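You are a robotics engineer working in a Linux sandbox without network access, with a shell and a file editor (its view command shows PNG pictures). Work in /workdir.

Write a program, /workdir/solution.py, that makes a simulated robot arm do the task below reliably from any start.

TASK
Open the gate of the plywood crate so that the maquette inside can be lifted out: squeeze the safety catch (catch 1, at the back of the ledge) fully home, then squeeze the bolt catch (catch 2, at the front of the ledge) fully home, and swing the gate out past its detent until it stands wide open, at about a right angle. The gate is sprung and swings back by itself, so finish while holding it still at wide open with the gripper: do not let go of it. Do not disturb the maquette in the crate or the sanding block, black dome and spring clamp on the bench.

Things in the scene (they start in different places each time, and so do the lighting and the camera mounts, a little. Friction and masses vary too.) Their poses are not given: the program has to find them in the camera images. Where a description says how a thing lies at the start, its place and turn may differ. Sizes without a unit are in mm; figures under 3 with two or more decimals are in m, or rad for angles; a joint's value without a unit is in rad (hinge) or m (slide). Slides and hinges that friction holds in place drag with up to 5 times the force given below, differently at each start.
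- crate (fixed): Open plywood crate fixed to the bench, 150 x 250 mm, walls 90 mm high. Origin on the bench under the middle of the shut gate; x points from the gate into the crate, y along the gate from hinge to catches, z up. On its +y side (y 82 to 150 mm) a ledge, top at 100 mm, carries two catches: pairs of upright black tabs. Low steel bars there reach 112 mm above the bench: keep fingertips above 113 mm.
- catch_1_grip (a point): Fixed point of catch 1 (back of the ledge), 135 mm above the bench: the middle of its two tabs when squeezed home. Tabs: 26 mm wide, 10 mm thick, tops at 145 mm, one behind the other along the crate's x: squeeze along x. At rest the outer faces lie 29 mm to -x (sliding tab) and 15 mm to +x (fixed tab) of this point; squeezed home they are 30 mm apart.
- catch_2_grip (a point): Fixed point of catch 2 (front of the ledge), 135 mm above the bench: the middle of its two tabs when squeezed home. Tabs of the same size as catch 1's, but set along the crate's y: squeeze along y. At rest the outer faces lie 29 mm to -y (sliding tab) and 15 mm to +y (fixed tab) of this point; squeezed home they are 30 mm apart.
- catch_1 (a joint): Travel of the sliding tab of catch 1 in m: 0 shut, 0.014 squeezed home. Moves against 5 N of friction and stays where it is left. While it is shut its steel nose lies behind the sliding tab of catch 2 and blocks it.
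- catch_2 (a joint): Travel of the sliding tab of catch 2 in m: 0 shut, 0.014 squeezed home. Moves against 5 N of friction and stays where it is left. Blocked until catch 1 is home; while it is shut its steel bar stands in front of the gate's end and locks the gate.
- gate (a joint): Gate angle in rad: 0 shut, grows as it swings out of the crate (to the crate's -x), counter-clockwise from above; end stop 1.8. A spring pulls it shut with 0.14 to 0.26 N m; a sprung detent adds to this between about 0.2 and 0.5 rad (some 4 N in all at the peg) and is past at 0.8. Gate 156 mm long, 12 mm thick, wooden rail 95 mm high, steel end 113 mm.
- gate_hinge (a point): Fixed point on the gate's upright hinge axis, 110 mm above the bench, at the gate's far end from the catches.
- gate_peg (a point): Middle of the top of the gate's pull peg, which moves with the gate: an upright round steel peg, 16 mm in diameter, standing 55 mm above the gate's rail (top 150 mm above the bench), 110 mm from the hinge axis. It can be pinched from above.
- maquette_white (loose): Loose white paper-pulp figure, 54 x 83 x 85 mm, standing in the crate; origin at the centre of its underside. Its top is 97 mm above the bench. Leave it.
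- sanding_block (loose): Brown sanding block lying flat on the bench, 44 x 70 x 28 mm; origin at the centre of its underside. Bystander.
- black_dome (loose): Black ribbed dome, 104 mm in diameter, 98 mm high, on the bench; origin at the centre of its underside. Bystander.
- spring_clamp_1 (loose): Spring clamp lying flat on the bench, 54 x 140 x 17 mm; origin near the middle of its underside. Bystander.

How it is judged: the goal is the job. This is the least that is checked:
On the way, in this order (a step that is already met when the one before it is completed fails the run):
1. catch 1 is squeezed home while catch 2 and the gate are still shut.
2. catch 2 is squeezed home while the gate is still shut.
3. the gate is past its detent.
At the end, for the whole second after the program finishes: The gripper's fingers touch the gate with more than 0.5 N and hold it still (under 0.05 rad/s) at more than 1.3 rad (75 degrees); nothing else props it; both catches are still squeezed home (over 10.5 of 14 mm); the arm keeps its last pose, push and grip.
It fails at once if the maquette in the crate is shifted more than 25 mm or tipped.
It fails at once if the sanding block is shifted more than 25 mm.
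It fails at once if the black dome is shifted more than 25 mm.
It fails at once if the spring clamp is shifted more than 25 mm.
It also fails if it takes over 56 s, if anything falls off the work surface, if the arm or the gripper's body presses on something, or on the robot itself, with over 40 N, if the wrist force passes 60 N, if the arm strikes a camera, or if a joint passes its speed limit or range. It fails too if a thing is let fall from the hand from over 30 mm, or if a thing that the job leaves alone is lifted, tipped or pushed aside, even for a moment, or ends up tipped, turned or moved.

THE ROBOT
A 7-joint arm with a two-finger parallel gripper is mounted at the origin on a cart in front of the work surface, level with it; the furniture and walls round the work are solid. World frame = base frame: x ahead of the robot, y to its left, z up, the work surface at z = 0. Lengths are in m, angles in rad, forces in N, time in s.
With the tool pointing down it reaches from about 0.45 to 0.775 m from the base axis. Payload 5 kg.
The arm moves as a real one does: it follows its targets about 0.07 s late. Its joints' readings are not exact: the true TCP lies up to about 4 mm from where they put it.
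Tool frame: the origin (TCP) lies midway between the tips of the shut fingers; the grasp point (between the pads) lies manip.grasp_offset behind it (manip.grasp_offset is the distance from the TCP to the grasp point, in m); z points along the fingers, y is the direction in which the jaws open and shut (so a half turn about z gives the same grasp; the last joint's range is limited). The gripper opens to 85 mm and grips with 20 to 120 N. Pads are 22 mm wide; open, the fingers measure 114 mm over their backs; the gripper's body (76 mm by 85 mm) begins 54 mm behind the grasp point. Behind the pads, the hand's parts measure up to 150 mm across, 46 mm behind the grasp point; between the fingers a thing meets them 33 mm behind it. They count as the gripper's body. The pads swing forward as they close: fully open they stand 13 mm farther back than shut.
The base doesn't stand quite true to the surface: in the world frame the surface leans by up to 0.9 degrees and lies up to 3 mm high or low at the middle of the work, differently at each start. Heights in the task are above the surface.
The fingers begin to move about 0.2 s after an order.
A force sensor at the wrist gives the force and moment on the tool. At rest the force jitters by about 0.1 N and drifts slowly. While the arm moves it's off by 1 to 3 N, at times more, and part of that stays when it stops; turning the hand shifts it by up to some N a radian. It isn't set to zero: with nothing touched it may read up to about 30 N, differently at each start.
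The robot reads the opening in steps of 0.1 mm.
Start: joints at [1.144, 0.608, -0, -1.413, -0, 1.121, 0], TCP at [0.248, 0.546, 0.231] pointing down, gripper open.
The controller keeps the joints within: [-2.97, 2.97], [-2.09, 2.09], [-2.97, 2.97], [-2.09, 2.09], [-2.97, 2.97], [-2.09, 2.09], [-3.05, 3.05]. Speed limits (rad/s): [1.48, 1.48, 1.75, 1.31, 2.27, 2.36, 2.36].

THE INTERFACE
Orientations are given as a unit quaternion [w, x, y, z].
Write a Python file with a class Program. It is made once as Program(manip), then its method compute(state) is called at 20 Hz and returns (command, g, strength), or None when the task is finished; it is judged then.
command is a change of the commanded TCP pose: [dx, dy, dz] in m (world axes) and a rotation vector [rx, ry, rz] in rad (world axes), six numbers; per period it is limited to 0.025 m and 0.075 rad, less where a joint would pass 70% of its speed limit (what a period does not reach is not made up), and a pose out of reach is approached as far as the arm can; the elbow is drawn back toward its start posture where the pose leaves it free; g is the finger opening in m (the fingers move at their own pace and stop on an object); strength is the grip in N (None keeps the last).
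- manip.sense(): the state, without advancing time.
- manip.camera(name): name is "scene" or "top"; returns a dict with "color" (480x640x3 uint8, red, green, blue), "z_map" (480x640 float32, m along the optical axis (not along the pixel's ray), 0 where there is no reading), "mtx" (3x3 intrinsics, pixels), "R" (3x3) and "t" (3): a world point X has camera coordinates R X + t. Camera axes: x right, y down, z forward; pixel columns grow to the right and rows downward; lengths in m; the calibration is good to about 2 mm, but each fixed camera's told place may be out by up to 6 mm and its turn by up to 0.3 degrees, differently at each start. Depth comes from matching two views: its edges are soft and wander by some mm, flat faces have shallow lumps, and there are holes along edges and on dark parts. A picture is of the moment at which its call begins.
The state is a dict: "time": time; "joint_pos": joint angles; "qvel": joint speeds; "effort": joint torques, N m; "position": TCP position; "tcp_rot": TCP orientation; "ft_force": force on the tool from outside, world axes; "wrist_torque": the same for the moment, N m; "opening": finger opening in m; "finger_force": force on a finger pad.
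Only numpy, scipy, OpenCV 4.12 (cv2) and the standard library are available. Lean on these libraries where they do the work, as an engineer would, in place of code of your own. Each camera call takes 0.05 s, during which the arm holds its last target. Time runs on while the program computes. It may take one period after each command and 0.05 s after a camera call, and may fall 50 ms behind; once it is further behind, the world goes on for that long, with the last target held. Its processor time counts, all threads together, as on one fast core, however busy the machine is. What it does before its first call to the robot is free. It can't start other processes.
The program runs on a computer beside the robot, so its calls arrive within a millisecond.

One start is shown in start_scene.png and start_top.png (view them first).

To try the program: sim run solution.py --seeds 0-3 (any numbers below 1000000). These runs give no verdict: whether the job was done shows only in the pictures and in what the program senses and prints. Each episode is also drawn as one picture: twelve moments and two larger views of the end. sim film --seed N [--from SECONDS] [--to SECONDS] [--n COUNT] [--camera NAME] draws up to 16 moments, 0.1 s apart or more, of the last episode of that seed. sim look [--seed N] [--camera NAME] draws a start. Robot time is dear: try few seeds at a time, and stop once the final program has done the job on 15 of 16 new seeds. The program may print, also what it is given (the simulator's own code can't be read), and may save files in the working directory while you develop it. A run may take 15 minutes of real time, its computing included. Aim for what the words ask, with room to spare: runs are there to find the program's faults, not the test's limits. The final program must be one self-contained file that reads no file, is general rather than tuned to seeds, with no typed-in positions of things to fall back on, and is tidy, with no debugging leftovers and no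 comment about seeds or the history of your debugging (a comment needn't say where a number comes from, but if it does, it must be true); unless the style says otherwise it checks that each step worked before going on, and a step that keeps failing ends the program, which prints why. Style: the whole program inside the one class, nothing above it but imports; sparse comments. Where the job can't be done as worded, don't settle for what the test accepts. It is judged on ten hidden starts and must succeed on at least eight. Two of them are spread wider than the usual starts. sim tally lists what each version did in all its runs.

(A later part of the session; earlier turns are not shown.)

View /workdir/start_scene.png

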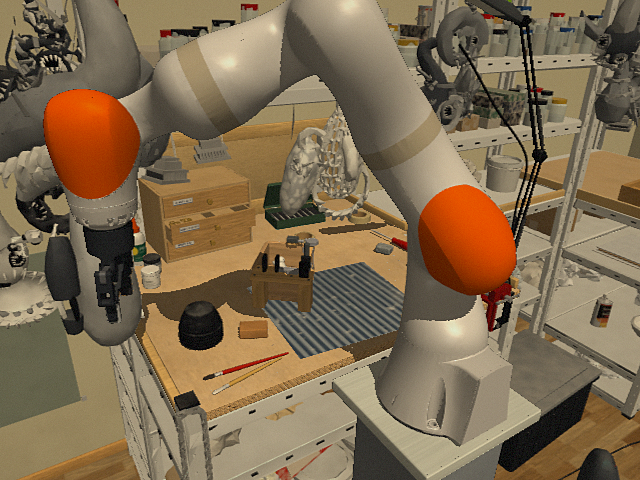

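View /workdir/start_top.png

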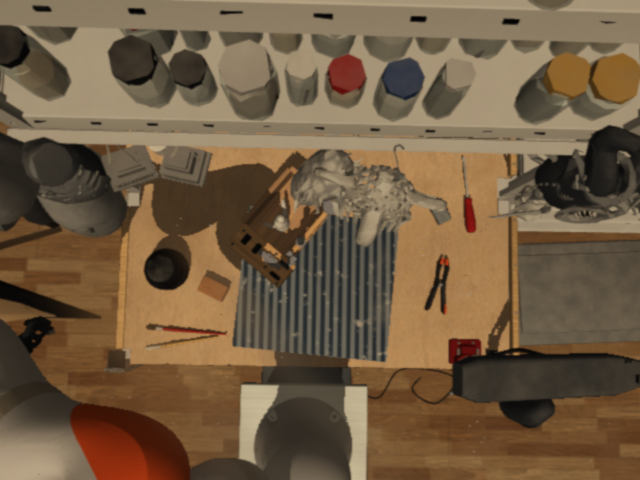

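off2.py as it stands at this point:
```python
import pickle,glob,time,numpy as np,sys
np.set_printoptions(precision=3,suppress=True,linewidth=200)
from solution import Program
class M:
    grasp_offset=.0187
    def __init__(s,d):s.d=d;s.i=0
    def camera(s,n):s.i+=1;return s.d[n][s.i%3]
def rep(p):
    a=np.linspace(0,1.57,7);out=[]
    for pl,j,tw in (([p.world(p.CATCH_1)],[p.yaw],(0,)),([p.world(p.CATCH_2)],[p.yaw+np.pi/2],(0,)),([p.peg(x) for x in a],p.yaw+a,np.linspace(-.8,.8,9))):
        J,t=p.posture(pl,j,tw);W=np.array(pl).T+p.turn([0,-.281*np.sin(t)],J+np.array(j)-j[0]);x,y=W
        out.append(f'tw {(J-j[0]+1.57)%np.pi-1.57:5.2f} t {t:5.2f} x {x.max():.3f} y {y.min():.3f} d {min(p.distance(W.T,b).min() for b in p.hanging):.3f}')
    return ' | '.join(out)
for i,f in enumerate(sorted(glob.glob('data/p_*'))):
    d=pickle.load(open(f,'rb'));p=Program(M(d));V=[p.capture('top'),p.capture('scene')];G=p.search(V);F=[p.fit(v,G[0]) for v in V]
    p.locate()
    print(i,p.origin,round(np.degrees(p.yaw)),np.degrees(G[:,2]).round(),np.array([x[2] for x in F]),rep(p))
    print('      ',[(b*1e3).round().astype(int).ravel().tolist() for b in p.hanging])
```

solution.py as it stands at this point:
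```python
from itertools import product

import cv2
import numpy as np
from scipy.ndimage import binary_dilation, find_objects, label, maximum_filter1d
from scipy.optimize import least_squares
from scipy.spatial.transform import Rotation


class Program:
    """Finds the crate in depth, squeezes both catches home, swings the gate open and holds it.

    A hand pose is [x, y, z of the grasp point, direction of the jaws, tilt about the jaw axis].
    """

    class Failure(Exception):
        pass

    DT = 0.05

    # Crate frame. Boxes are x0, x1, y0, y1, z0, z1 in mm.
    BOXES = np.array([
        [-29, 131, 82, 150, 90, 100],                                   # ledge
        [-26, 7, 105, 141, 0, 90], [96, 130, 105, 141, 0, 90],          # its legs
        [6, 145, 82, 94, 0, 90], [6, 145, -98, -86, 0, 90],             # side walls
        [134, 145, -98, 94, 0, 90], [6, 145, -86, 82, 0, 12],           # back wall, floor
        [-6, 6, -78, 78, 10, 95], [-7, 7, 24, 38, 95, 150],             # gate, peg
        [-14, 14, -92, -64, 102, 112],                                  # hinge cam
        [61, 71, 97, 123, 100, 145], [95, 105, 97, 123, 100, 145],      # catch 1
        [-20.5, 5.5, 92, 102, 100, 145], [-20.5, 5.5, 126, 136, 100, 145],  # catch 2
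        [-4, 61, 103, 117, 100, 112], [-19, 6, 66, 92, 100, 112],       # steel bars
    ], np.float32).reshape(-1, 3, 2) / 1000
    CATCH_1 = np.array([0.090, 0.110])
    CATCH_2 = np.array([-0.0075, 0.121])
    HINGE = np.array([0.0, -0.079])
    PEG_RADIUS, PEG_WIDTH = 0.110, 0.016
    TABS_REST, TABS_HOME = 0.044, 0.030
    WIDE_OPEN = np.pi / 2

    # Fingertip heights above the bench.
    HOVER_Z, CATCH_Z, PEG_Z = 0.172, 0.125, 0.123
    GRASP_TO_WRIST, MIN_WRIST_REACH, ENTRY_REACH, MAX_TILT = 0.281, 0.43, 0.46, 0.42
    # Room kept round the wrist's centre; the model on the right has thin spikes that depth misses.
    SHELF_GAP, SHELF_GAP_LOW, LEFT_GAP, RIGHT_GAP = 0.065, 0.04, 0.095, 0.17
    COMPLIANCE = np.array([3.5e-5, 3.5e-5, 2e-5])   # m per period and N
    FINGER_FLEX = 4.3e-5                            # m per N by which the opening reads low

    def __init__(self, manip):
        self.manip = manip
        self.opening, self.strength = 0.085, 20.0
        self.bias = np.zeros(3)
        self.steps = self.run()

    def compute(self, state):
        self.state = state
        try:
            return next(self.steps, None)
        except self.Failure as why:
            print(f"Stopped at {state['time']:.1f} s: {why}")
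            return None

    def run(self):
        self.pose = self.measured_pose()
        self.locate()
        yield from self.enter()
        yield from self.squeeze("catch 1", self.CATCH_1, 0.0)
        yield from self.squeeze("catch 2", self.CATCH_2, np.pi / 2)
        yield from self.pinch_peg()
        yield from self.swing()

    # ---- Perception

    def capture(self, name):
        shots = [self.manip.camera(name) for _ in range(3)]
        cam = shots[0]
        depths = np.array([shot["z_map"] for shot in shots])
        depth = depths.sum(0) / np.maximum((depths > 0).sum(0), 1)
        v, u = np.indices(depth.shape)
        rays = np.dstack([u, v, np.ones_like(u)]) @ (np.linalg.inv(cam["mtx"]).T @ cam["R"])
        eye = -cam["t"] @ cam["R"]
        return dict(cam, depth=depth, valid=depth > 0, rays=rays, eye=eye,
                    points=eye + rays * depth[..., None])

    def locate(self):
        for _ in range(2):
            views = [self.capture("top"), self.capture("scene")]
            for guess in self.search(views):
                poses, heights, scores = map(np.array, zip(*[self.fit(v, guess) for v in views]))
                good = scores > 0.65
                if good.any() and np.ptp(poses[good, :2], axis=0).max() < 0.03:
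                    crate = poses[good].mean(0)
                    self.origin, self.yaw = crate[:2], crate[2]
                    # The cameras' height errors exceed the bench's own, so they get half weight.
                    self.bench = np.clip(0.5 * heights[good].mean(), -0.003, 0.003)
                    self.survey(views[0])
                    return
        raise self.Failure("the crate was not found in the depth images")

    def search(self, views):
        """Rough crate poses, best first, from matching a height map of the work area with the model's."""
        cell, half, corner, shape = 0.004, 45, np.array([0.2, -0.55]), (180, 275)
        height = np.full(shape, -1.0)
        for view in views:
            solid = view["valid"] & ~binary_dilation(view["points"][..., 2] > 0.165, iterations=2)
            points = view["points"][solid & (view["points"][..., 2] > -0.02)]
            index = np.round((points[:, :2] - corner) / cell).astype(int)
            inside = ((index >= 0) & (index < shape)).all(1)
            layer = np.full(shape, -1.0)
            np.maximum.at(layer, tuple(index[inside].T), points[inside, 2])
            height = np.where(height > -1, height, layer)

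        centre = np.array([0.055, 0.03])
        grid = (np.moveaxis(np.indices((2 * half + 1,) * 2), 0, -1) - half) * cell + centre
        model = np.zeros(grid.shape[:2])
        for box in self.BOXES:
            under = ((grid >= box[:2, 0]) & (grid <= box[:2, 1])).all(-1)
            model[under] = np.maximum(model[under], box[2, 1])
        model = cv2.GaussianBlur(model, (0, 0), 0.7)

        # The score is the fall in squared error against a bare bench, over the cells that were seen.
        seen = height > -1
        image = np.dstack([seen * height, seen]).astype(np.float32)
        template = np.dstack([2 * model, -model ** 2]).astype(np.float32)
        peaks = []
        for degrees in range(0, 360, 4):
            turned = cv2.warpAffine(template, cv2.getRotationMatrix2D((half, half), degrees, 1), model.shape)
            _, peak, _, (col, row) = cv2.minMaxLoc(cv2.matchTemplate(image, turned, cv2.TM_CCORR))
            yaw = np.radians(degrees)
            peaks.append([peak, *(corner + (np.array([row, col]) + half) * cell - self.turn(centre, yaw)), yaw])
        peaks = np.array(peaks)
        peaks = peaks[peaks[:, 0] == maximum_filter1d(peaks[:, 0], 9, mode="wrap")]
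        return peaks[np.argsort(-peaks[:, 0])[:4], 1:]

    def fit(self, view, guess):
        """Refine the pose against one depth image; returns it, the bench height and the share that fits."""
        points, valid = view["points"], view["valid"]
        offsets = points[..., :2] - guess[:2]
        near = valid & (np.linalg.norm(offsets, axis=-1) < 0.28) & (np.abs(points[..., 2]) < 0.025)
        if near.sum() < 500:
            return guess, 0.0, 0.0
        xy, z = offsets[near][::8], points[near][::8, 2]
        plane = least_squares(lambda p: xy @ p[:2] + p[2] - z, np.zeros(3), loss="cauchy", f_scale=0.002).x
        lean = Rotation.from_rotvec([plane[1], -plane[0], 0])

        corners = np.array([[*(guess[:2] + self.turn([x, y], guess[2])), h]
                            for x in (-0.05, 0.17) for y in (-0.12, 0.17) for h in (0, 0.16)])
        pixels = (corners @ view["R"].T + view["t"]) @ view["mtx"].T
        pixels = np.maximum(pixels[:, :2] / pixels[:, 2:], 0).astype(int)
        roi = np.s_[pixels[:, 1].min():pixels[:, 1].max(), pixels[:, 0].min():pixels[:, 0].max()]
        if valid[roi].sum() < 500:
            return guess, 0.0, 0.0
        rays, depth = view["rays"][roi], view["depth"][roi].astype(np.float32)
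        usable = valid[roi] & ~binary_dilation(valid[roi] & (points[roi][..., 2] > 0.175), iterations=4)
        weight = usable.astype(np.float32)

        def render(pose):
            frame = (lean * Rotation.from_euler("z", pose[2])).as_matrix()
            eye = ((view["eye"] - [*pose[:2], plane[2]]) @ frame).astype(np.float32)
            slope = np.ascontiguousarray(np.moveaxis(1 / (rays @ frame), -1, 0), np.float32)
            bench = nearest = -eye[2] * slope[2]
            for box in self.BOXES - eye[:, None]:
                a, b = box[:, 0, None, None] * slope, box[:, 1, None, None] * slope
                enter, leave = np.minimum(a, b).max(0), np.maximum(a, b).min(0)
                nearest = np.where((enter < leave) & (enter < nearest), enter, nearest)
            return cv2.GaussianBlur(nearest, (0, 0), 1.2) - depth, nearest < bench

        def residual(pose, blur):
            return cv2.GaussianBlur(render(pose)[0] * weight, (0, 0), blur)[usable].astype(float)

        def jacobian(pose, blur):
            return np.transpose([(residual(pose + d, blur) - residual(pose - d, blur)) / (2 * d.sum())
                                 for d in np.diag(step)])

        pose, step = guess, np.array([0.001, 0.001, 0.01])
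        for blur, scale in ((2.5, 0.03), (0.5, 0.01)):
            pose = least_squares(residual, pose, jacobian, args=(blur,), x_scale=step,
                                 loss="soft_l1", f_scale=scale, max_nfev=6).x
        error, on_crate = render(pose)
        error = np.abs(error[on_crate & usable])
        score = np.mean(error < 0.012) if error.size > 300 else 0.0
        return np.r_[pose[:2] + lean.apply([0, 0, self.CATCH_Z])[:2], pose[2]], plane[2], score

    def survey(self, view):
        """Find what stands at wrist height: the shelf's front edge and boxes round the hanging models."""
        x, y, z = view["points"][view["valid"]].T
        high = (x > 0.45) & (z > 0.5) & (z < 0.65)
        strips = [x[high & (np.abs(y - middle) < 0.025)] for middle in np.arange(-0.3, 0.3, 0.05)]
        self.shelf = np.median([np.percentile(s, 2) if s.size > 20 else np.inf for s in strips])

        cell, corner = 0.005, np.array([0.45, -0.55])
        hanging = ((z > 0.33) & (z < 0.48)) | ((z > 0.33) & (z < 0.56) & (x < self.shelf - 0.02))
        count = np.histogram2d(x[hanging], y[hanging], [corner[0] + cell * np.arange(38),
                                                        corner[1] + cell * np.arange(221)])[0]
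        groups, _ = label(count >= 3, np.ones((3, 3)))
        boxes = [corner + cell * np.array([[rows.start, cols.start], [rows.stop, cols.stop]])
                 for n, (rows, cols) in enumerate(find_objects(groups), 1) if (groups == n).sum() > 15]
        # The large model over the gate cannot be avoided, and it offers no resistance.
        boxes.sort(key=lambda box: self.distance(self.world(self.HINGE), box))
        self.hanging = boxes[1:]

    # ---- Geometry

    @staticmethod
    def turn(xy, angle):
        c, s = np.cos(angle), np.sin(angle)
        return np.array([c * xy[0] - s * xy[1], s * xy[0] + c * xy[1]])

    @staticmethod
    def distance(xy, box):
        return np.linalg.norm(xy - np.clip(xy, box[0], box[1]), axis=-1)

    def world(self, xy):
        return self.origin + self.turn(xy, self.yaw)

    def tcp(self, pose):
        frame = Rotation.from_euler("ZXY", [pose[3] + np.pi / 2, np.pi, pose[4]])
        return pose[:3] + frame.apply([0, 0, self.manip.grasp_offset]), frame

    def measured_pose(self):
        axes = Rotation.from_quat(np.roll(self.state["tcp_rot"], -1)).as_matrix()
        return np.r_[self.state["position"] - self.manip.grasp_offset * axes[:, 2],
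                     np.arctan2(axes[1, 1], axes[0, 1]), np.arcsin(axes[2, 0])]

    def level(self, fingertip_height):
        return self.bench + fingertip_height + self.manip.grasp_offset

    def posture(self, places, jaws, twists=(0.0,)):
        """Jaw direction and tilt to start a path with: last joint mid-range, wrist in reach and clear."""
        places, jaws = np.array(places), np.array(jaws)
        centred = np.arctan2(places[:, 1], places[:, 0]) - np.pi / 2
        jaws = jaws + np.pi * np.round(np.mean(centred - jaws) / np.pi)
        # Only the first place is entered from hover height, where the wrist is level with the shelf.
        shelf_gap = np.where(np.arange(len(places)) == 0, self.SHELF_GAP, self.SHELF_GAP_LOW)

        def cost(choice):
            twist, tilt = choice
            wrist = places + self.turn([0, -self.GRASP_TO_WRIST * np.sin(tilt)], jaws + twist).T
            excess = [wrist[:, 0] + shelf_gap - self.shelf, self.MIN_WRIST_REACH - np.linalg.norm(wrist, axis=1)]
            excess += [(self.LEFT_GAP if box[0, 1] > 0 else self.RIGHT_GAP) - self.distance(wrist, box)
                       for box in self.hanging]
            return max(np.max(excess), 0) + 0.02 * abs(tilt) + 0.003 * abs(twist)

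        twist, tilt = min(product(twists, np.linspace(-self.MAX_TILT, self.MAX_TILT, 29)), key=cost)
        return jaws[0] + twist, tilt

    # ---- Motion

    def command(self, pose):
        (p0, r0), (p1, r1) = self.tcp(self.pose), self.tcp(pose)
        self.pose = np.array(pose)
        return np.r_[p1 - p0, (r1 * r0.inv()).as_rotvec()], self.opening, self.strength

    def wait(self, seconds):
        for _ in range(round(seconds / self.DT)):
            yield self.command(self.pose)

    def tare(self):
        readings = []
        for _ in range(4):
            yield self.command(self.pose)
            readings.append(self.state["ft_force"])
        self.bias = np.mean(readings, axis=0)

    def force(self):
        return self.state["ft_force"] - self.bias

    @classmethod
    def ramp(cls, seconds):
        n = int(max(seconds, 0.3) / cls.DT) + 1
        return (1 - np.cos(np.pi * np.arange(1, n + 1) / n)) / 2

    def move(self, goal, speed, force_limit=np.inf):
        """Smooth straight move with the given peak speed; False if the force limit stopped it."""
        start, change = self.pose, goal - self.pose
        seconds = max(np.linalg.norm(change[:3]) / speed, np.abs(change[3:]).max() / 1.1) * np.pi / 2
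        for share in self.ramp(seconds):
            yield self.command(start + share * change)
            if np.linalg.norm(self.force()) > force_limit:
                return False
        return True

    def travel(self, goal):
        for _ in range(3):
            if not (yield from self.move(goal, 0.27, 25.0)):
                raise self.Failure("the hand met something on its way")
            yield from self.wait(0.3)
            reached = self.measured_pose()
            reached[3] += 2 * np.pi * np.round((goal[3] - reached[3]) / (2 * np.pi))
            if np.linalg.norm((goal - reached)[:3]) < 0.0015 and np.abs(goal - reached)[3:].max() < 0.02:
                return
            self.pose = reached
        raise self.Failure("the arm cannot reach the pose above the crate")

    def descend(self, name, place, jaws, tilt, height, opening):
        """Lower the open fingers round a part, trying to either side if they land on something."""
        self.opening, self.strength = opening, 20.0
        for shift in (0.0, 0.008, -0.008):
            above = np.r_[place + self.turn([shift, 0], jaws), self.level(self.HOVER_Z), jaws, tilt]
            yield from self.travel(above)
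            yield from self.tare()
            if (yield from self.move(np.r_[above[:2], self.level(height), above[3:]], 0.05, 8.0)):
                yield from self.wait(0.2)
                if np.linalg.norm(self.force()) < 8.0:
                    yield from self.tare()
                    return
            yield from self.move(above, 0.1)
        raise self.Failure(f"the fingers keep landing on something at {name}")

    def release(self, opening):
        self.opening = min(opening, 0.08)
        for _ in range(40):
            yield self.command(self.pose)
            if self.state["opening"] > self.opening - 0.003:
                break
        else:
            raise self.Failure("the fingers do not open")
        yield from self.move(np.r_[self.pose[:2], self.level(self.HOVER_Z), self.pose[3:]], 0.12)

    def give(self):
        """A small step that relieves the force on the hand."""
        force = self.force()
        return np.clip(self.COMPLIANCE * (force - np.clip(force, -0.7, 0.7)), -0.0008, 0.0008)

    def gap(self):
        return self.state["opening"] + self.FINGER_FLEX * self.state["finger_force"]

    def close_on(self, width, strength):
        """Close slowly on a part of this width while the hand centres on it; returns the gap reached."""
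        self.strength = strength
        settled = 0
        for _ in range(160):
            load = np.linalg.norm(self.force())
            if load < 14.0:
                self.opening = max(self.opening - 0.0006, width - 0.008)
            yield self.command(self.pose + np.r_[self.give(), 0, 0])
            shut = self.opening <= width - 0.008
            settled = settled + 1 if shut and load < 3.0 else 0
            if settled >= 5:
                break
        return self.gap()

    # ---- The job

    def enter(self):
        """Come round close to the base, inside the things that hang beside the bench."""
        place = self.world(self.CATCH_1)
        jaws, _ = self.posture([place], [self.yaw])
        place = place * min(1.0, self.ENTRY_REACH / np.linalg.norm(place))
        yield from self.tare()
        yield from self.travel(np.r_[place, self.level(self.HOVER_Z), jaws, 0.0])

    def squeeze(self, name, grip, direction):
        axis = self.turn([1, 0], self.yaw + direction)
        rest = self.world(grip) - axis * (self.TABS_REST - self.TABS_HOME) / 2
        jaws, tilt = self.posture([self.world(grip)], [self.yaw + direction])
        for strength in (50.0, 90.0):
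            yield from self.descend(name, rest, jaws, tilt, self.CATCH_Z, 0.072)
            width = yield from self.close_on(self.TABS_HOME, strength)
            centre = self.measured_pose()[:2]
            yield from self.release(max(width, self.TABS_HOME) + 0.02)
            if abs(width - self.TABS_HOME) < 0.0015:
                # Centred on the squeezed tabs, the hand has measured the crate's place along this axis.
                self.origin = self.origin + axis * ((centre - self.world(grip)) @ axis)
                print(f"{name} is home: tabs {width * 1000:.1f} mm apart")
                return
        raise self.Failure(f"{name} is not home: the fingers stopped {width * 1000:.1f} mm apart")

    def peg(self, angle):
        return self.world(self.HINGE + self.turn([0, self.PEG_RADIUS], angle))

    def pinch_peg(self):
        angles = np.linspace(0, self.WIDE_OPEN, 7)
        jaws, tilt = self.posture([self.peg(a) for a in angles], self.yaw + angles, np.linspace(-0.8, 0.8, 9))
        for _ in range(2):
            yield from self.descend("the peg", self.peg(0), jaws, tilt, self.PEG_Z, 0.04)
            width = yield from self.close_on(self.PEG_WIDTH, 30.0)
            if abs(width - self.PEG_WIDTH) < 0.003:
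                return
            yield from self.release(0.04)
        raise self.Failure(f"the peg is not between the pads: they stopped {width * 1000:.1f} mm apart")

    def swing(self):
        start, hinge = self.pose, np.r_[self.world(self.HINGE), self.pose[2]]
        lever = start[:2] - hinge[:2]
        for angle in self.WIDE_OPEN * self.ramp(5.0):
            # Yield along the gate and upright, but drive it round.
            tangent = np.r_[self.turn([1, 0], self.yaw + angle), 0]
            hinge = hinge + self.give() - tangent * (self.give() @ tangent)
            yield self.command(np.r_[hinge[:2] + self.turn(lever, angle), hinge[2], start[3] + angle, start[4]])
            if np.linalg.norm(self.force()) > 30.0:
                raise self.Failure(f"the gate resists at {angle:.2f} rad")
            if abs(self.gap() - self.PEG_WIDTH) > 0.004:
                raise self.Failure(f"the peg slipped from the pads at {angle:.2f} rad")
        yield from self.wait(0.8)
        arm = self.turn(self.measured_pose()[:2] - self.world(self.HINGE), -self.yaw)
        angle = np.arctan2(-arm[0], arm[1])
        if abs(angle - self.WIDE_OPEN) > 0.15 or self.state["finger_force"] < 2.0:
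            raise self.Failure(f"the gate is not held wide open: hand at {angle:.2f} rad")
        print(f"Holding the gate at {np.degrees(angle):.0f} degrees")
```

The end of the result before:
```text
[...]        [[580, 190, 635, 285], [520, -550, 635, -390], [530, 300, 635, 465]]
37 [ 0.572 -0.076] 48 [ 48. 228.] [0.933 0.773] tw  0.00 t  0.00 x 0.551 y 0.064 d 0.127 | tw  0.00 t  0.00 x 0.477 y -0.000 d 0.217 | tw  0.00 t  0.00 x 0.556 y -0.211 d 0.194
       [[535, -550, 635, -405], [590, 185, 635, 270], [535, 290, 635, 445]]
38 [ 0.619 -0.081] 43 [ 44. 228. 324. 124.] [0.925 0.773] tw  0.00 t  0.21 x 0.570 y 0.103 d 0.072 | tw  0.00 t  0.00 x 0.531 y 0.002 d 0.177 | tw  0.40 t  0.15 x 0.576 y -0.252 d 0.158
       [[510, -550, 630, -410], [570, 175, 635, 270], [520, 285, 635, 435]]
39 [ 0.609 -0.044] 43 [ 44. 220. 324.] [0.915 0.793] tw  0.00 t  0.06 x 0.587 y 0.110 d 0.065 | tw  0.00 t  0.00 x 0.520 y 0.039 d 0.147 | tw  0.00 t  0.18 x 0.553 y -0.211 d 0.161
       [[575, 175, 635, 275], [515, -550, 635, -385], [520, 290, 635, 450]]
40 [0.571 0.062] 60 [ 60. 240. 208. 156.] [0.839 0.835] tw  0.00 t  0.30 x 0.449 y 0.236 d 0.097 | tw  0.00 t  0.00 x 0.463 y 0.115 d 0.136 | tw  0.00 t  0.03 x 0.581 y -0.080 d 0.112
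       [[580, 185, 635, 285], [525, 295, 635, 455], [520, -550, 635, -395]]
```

```bash
cd /workdir; python3 - <<'E'
s=open('solution.py').read()
def rp(a,b):
    global s
    assert a in s,a
    s=s.replace(a,b)
def span(a,b,new):
    global s
    s=s[:s.index(a)]+new+s[s.index(b):]
rp("A hand pose is [x, y, z of the grasp point, direction of the jaws, tilt about the jaw axis].",
   "A hand pose is the grasp point's x, y, z and three angles: the direction of the jaws, the tilt\n    about the jaw axis and the slant of that axis.")
rp("    GRASP_TO_WRIST, MIN_WRIST_REACH, ENTRY_REACH, MAX_TILT = 0.281, 0.43, 0.46, 0.42\n",
   "    GRASP_TO_WRIST, MIN_WRIST_REACH, ENTRY_REACH = 0.281, 0.43, 0.46\n    TILTS, SLANTS, TWISTS = np.linspace(-0.42, 0.42, 29), np.linspace(-0.2, 0.2, 11), np.linspace(-0.8, 0.8, 9)\n")
rp("0.065, 0.04, 0.095, 0.17","0.065, 0.03, 0.095, 0.17")
span("        cell, corner = 0.005","        # The large model",'''        level = (z > 0.33) & ((z < 0.48) | ((z < 0.56) & (x < self.shelf - 0.02)))
        xy = np.column_stack([x, y])[level & (x > 0.45) & (x < self.shelf + 0.015) & (np.abs(y) < 0.55)]
        cells = tuple(((xy - [0.45, -0.55]) / 0.005).astype(int).T)
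        count = np.zeros((np.max(cells, axis=1, initial=0) + 1))
        np.add.at(count, cells, 1)
        groups, number = label(count >= 3, np.ones((3, 3)))
        models = [xy[groups[cells] == n + 1] for n in range(number)]
        boxes = [np.percentile(points, [1, 99], axis=0) for points in models if len(points) > 200]
''')
rp("find_objects, ","")
span("    def tcp(","    def level(",'''    @staticmethod
    def frame(angles):
        return Rotation.from_euler("ZYX", angles + np.array([np.pi / 2, 0, np.pi]))

    def along_fingers(self, pose, length):
        return pose[..., :3] + self.frame(pose[..., 3:]).apply([0, 0, length])

    def measured_pose(self):
        frame = Rotation.from_quat(np.roll(self.state["tcp_rot"], -1))
        angles = (frame * Rotation.from_euler("x", np.pi)).as_euler("ZYX") - [np.pi / 2, 0, 0]
        return np.r_[self.state["position"] - frame.apply([0, 0, self.manip.grasp_offset]), angles]

''')
span("    def posture(","    # ---- Motion",'''    def posture(self, places, jaws, twists=(0.0,), slants=(0.0,)):
        """Hand angles to start a path with: last joint mid-range, wrist in reach and clear."""
        places, jaws = np.array(places), np.array(jaws)
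        centred = np.arctan2(places[:, 1], places[:, 0]) - np.pi / 2
        jaws = jaws + np.pi * np.round(np.mean(centred - jaws) / np.pi)
        choices = np.array(list(product(twists, self.TILTS, slants)))
        shortfall = [np.zeros(len(choices))]
        for i, (place, direction) in enumerate(zip(places, jaws)):
            wrist = place - self.frame(choices + [direction, 0, 0]).apply([0, 0, self.GRASP_TO_WRIST])[:, :2]
            # Only the first place is entered from hover height, where the wrist is level with the shelf.
            shortfall.append(wrist[:, 0] + (self.SHELF_GAP_LOW if i else self.SHELF_GAP) - self.shelf)
            shortfall.append(self.MIN_WRIST_REACH - np.linalg.norm(wrist, axis=1))
            shortfall += [(self.LEFT_GAP if box[0, 1] > 0 else self.RIGHT_GAP) - self.distance(wrist, box)
                          for box in self.hanging]
        cost = np.max(shortfall, axis=0) + np.abs(choices) @ [0.003, 0.02, 0.06]
        return choices[np.argmin(cost)] + [jaws[0], 0, 0]

''')
rp('''        (p0, r0), (p1, r1) = self.tcp(self.pose), self.tcp(pose)
        self.pose = np.array(pose)
        return np.r_[p1 - p0, (r1 * r0.inv()).as_rotvec()], self.opening, self.strength
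''','''        old, new = self.along_fingers(np.array([self.pose, pose]), self.manip.grasp_offset)
        rotation = self.frame(pose[3:]) * self.frame(self.pose[3:]).inv()
        self.pose = pose
        return np.r_[new - old, rotation.as_rotvec()], self.opening, self.strength
''')
rp("def descend(self, name, place, jaws, tilt, height, opening)","def descend(self, name, place, angles, height, opening)")
rp("self.turn([shift, 0], jaws), self.level(self.HOVER_Z), jaws, tilt]","self.turn([shift, 0], angles[0]), self.level(self.HOVER_Z), angles]")
rp("np.r_[self.give(), 0, 0]","np.r_[self.give(), 0, 0, 0]")
rp("jaws, _ = self.posture([place], [self.yaw])","jaws = self.posture([place], [self.yaw])[0]")
rp("jaws, 0.0])","jaws, 0.0, 0.0])")
span("        jaws, tilt = self.posture([self.world(grip)]","                # Centred on the",'''        angles = self.posture([self.world(grip)], [self.yaw + direction], slants=self.SLANTS)
        # Slanted jaws dip one fingertip, and span the tabs from that tip to the other tab's top edge.
        slant = np.sin(abs(angles[2]))
        height = self.CATCH_Z + slant * self.TABS_HOME / 2
        home = self.TABS_HOME * np.cos(angles[2]) + slant * (self.TABS_TOP - self.CATCH_Z)
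        for strength in (50.0, 90.0):
            yield from self.descend(name, rest, angles, height, 0.072)
            width = yield from self.close_on(self.TABS_HOME, strength)
            centre = self.along_fingers(self.measured_pose(), self.manip.grasp_offset / 2)[:2]
            yield from self.release(max(width, home) + 0.02)
            if abs(width - home) < 0.0015 + 0.005 * slant:
''')
rp('print(f"{name} is home: tabs {width * 1000:.1f} mm apart")','print(f"{name} is home: pads {width * 1000:.1f} mm apart, {home * 1000:.1f} expected")')
rp("TABS_REST, TABS_HOME = 0.044, 0.030","TABS_REST, TABS_HOME, TABS_TOP = 0.044, 0.030, 0.145")
span("        angles = np.linspace(0, self.WIDE_OPEN, 7)","            width = yield from self.close_on(self.PEG",'''        sweep = np.linspace(0, self.WIDE_OPEN, 7)
        angles = self.posture([self.peg(a) for a in sweep], self.yaw + sweep, twists=self.TWISTS)
        for _ in range(2):
            yield from self.descend("the peg", self.peg(0), angles, self.PEG_Z, 0.04)
''')
rp("start[3] + angle, start[4]])","start[3] + angle, start[4:]])")
open('solution.py','w').write(s)
E
cat > off2.py <<'E'
import pickle,glob,time,numpy as np,sys
np.set_printoptions(precision=2,suppress=True,linewidth=200)
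from solution import Program
class M:
    grasp_offset=.0187
    def __init__(s,d):s.d=d;s.i=0
    def camera(s,n):s.i+=1;return s.d[n][s.i%3]
def rep(p):
    a=np.linspace(0,1.57,7);g1,g2=p.world(p.CATCH_1),p.world(p.CATCH_2)
    A=[p.posture([g1],[p.yaw],slants=p.SLANTS),p.posture([g2],[p.yaw+np.pi/2],slants=p.SLANTS),p.posture([p.peg(x) for x in a],p.yaw+a,twists=p.TWISTS)]
    K=[p.measured_pose(),np.r_[g1*min(1,.46/np.linalg.norm(g1)),.19,A[0][0],0,0],np.r_[g1,.19,A[0]],np.r_[g2,.19,A[1]],np.r_[p.peg(0),.19,A[2]]]
    H=np.concatenate([np.linspace(u,v,20) for u,v in zip(K,K[1:])]);S=np.array([np.r_[p.peg(x),.142,A[2]+[x,0,0]] for x in a])
    WH,WS=p.along_fingers(H,-.281),p.along_fingers(S,-.281);W=np.r_[WH,WS]
    dl=min(p.distance(W[:,:2],b).min() for b in p.hanging if b[0,1]>0)
    return f'{A[0][1:]} {A[1][1:]} {(A[2][0]-p.yaw+1.57)%np.pi-1.57:.1f} {A[2][1]:.2f} xh {WH[:,0].max():.3f} xs {WS[:,0].max():.3f} y {W[:,1].min():.3f} dleft {dl:.3f} D {np.linalg.norm(W-[0,0,.36],axis=1).min():.3f}'
for i,f in enumerate(sorted(glob.glob('data/p_*'))):
    d=pickle.load(open(f,'rb'));p=Program(M(d));p.state=d['st']
    p.locate()
    print(i,(p.origin*1e3).round(),round(np.degrees(p.yaw)),rep(p),sorted((b*1e3).round().astype(int).ravel().tolist()[:2 if b[0,1]>0 else 4] for b in p.hanging))
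ps=p.measured_pose();print(ps,p.frame(ps[3:]).as_quat(),d['st']['tcp_rot'])
for o,yaw in [((.6,.06),45),((.58,.09),50),((.64,0),40),((.6,-.14),45),((.55,-.16),30),((.49,0),70),((.5,.11),75),((.65,-.1),40)]:
    p.origin=np.array(o);p.yaw=np.radians(yaw);print(o,yaw,rep(p))
E
OMP_NUM_THREADS=1 python3 off2.py
```

```text
0 [549.  -7.] 67 [0. 0.] [0. 0.] 0.0 0.00 xh 0.520 xs 0.578 y -0.140 dleft 0.125 D 0.450 [[524, -546, 625, -401], [530, 306], [582, 195]]
1 [595. -73.] 41 [-0.15  0.04] [0. 0.] 0.0 -0.09 xh 0.558 xs 0.558 y -0.221 dleft 0.096 D 0.459 [[526, -548, 626, -413], [534, 295], [585, 184]]
2 [570.  -4.] 61 [-0.12  0.  ] [0. 0.] 0.0 -0.03 xh 0.536 xs 0.582 y -0.146 dleft 0.095 D 0.468 [[518, -549, 617, -415], [520, 295], [575, 182]]
3 [613. -74.] 48 [-0.15  0.04] [0. 0.] 0.2 -0.15 xh 0.554 xs 0.576 y -0.244 dleft 0.103 D 0.459 [[525, -549, 628, -414], [531, 297], [584, 185]]
4 [588. -60.] 51 [-0.03  0.  ] [0. 0.] 0.0 -0.06 xh 0.553 xs 0.568 y -0.208 dleft 0.099 D 0.461 [[521, -549, 622, -416], [529, 293], [580, 181]]
5 [530.  57.] 55 [-0.03  0.  ] [0. 0.] 0.0 0.00 xh 0.505 xs 0.533 y -0.078 dleft 0.097 D 0.457 [[520, -546, 626, -406], [530, 303], [582, 189]]
6 [600. -80.] 41 [-0.15  0.04] [0. 0.] 0.0 -0.12 xh 0.560 xs 0.558 y -0.233 dleft 0.099 D 0.458 [[529, -548, 633, -415], [532, 298], [584, 183]]
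7 [ 554. -121.] 35 [-0.09  0.  ] [0. 0.] 0.0 0.06 xh 0.549 xs 0.545 y -0.240 dleft 0.143 D 0.451 [[521, -548, 621, -411], [524, 295], [577, 182]]
8 [563.  32.] 55 [-0.18  0.  ] [0. 0.] 0.0 0.00 xh 0.538 xs 0.564 y -0.104 dleft 0.099 D 0.471 [[524, -549, 628, -418], [530, 292], [583, 179]]
9 [ 551. -116.] 52 [0. 0.] [0. 0.] 0.2 0.09 xh 0.549 xs 0.557 y -0.229 dleft 0.168 D 0.452 [[520, -546, 618, -400], [524, 311], [577, 196]]
10 [562.  48.] 48 [-0.21  0.08] [0. 0.] 0.0 0.00 xh 0.540 xs 0.547 y -0.087 dleft 0.095 D 0.472 [[520, -547, 625, -408], [526, 296], [579, 185]]
11 [580. -94.] 55 [0. 0.] [0. 0.] 0.0 0.00 xh 0.555 xs 0.581 y -0.229 dleft 0.147 D 0.456 [[528, -549, 625, -415], [532, 296], [583, 184]]
12 [538. -27.] 63 [0. 0.] [0.03 0.  ] 0.0 0.00 xh 0.511 xs 0.559 y -0.161 dleft 0.128 D 0.445 [[520, -548, 620, -412], [524, 298], [578, 186]]
13 [588. -86.] 41 [-0.18  0.  ] [0. 0.] 0.4 -0.06 xh 0.552 xs 0.552 y -0.233 dleft 0.108 D 0.457 [[521, -546, 616, -402], [522, 310], [578, 198]]
14 [602. -28.] 53 [-0.03  0.12] [0. 0.] 0.0 -0.15 xh 0.543 xs 0.574 y -0.197 dleft 0.102 D 0.465 [[514, -548, 615, -414], [517, 297], [573, 184]]
15 [ 514. -104.] 37 [0. 0.] [0. 0.] 0.0 0.00 xh 0.520 xs 0.496 y -0.233 dleft 0.157 D 0.449 [[526, -549, 623, -415], [531, 294], [584, 181]]
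16 [527. -57.] 55 [0. 0.] [0.06 0.  ] 0.0 0.00 xh 0.502 xs 0.528 y -0.193 dleft 0.138 D 0.448 [[519, -546, 617, -410], [524, 299], [576, 187]]
17 [599.  22.] 55 [-0.36  0.  ] [0. 0.] 0.0 -0.12 xh 0.546 xs 0.582 y -0.142 dleft 0.096 D 0.470 [[519, -549, 618, -415], [521, 301], [574, 186]]
18 [ 567. -104.] 49 [0. 0.] [0. 0.] 0.0 0.00 xh 0.544 xs 0.555 y -0.239 dleft 0.155 D 0.454 [[526, -547, 627, -409], [527, 299], [581, 186]]
19 [ 575. -113.] 46 [-0.03  0.  ] [0. 0.] -0.4 0.03 xh 0.556 xs 0.562 y -0.244 dleft 0.153 D 0.453 [[526, -549, 624, -414], [530, 295], [583, 184]]
20 [567. -56.] 40 [0.   0.04] [0. 0.] 0.0 0.00 xh 0.556 xs 0.547 y -0.188 dleft 0.106 D 0.462 [[525, -548, 628, -415], [531, 299], [584, 181]]
21 [525.  30.] 66 [0. 0.] [0.09 0.  ] 0.0 0.00 xh 0.497 xs 0.552 y -0.103 dleft 0.121 D 0.446 [[523, -549, 623, -416], [528, 295], [580, 182]]
22 [570. -35.] 50 [0.   0.04] [0. 0.] 0.0 0.00 xh 0.546 xs 0.561 y -0.170 dleft 0.095 D 0.465 [[522, -549, 621, -414], [526, 294], [580, 180]]
23 [642. -69.] 54 [-0.24  0.04] [0. 0.] -0.2 -0.27 xh 0.566 xs 0.587 y -0.256 dleft 0.096 D 0.458 [[518, -546, 614, -406], [523, 301], [578, 188]]
24 [512.  75.] 64 [0. 0.] [0.06 0.  ] 0.0 0.00 xh 0.484 xs 0.534 y -0.059 dleft 0.117 D 0.444 [[519, -547, 617, -410], [521, 299], [575, 188]]
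25 [602. -77.] 60 [-0.03  0.  ] [0. 0.] -0.4 -0.18 xh 0.544 xs 0.576 y -0.242 dleft 0.124 D 0.458 [[516, -548, 619, -415], [521, 292], [574, 181]]
26 [ 536. -103.] 56 [0. 0.] [0. 0.] 0.0 0.03 xh 0.517 xs 0.544 y -0.231 dleft 0.172 D 0.447 [[526, -548, 629, -405], [533, 302], [585, 191]]
27 [580. -27.] 51 [0.   0.04] [0. 0.] 0.0 0.00 xh 0.555 xs 0.572 y -0.162 dleft 0.100 D 0.465 [[525, -539, 628, -400], [529, 308], [581, 196]]
28 [598. -56.] 48 [-0.09  0.  ] [0. 0.] 0.0 -0.09 xh 0.558 xs 0.567 y -0.209 dleft 0.100 D 0.461 [[527, -544, 627, -399], [531, 311], [584, 198]]
29 [617.   8.] 57 [-0.39  0.  ] [0. 0.] -0.2 -0.18 xh 0.555 xs 0.589 y -0.163 dleft 0.098 D 0.468 [[523, -547, 621, -409], [530, 302], [582, 191]]
30 [538. -46.] 64 [0. 0.] [0.03 0.  ] 0.0 0.00 xh 0.510 xs 0.562 y -0.179 dleft 0.143 D 0.443 [[522, -549, 621, -415], [524, 294], [579, 184]]
31 [641. -38.] 69 [-0.06  0.  ] [0. 0.] -0.6 -0.39 xh 0.555 xs 0.586 y -0.230 dleft 0.100 D 0.462 [[524, -547, 624, -412], [526, 300], [577, 189]]
32 [538. -84.] 50 [0. 0.] [0. 0.] 0.0 0.00 xh 0.514 xs 0.528 y -0.219 dleft 0.154 D 0.454 [[518, -547, 623, -407], [527, 305], [580, 193]]
33 [557.  18.] 73 [0. 0.] [0. 0.] -0.2 -0.06 xh 0.512 xs 0.593 y -0.125 dleft 0.118 D 0.455 [[529, -547, 630, -407], [530, 300], [583, 190]]
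34 [531.  16.] 62 [0. 0.] [0.03 0.  ] 0.0 0.00 xh 0.504 xs 0.549 y -0.118 dleft 0.111 D 0.446 [[520, -546, 617, -404], [524, 308], [578, 194]]
35 [555. -36.] 52 [0. 0.] [0. 0.] 0.0 0.00 xh 0.530 xs 0.549 y -0.171 dleft 0.103 D 0.465 [[526, -543, 628, -406], [529, 302], [581, 188]]
36 [532. -17.] 47 [0. 0.] [0. 0.] 0.0 0.00 xh 0.514 xs 0.514 y -0.151 dleft 0.098 D 0.457 [[525, -546, 628, -402], [532, 307], [584, 193]]
37 [572. -76.] 48 [0. 0.] [0. 0.] 0.0 0.00 xh 0.551 xs 0.556 y -0.211 dleft 0.129 D 0.459 [[536, -547, 640, -412], [540, 296], [592, 186]]
38 [619. -81.] 43 [-0.21  0.12] [0. 0.] 0.2 -0.18 xh 0.557 xs 0.564 y -0.255 dleft 0.104 D 0.457 [[516, -548, 619, -417], [524, 291], [574, 180]]
39 [609. -44.] 43 [-0.09  0.16] [0. 0.] 0.0 -0.18 xh 0.553 xs 0.553 y -0.211 dleft 0.102 D 0.463 [[520, -548, 623, -409], [526, 296], [581, 182]]
40 [571.  62.] 60 [-0.15  0.  ] [0. 0.] 0.0 0.00 xh 0.545 xs 0.585 y -0.073 dleft 0.098 D 0.473 [[525, -544, 627, -409], [530, 304], [583, 189]]
[ 0.25  0.55  0.25 -0.43  0.    0.  ] [ 0.84  0.54 -0.   -0.  ] [-0.    0.84  0.54 -0.  ]
(0.6, 0.06) 45 [-0.3  0.2] [-0.03  0.  ] 0.2 -0.09 xh 0.557 xs 0.564 y -0.095 dleft 0.093 D 0.472
(0.58, 0.09) 50 [-0.15  0.2 ] [0. 0.] -0.8 0.06 xh 0.557 xs 0.587 y -0.044 dleft 0.078 D 0.473
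(0.64, 0) 40 [-0.06  0.2 ] [0. 0.] 0.2 -0.30 xh 0.588 xs 0.555 y -0.196 dleft 0.070 D 0.467
(0.6, -0.14) 45 [-0.15  0.  ] [0. 0.] 0.2 0.03 xh 0.585 xs 0.585 y -0.267 dleft 0.160 D 0.448
(0.55, -0.16) 30 [-0.12  0.  ] [0. 0.] -0.8 -0.24 xh 0.556 xs 0.553 y -0.265 dleft 0.178 D 0.444
(0.49, 0) 70 [0. 0.] [0.39 0.  ] 0.0 0.00 xh 0.468 xs 0.527 y -0.130 dleft 0.160 D 0.441
(0.5, 0.11) 75 [0. 0.] [0.18 0.  ] 0.0 0.00 xh 0.470 xs 0.548 y -0.017 dleft 0.133 D 0.447
(0.65, -0.1) 40 [-0.33  0.16] [-0.06  0.  ] 0.2 -0.18 xh 0.591 xs 0.591 y -0.270 dleft 0.110 D 0.454
```

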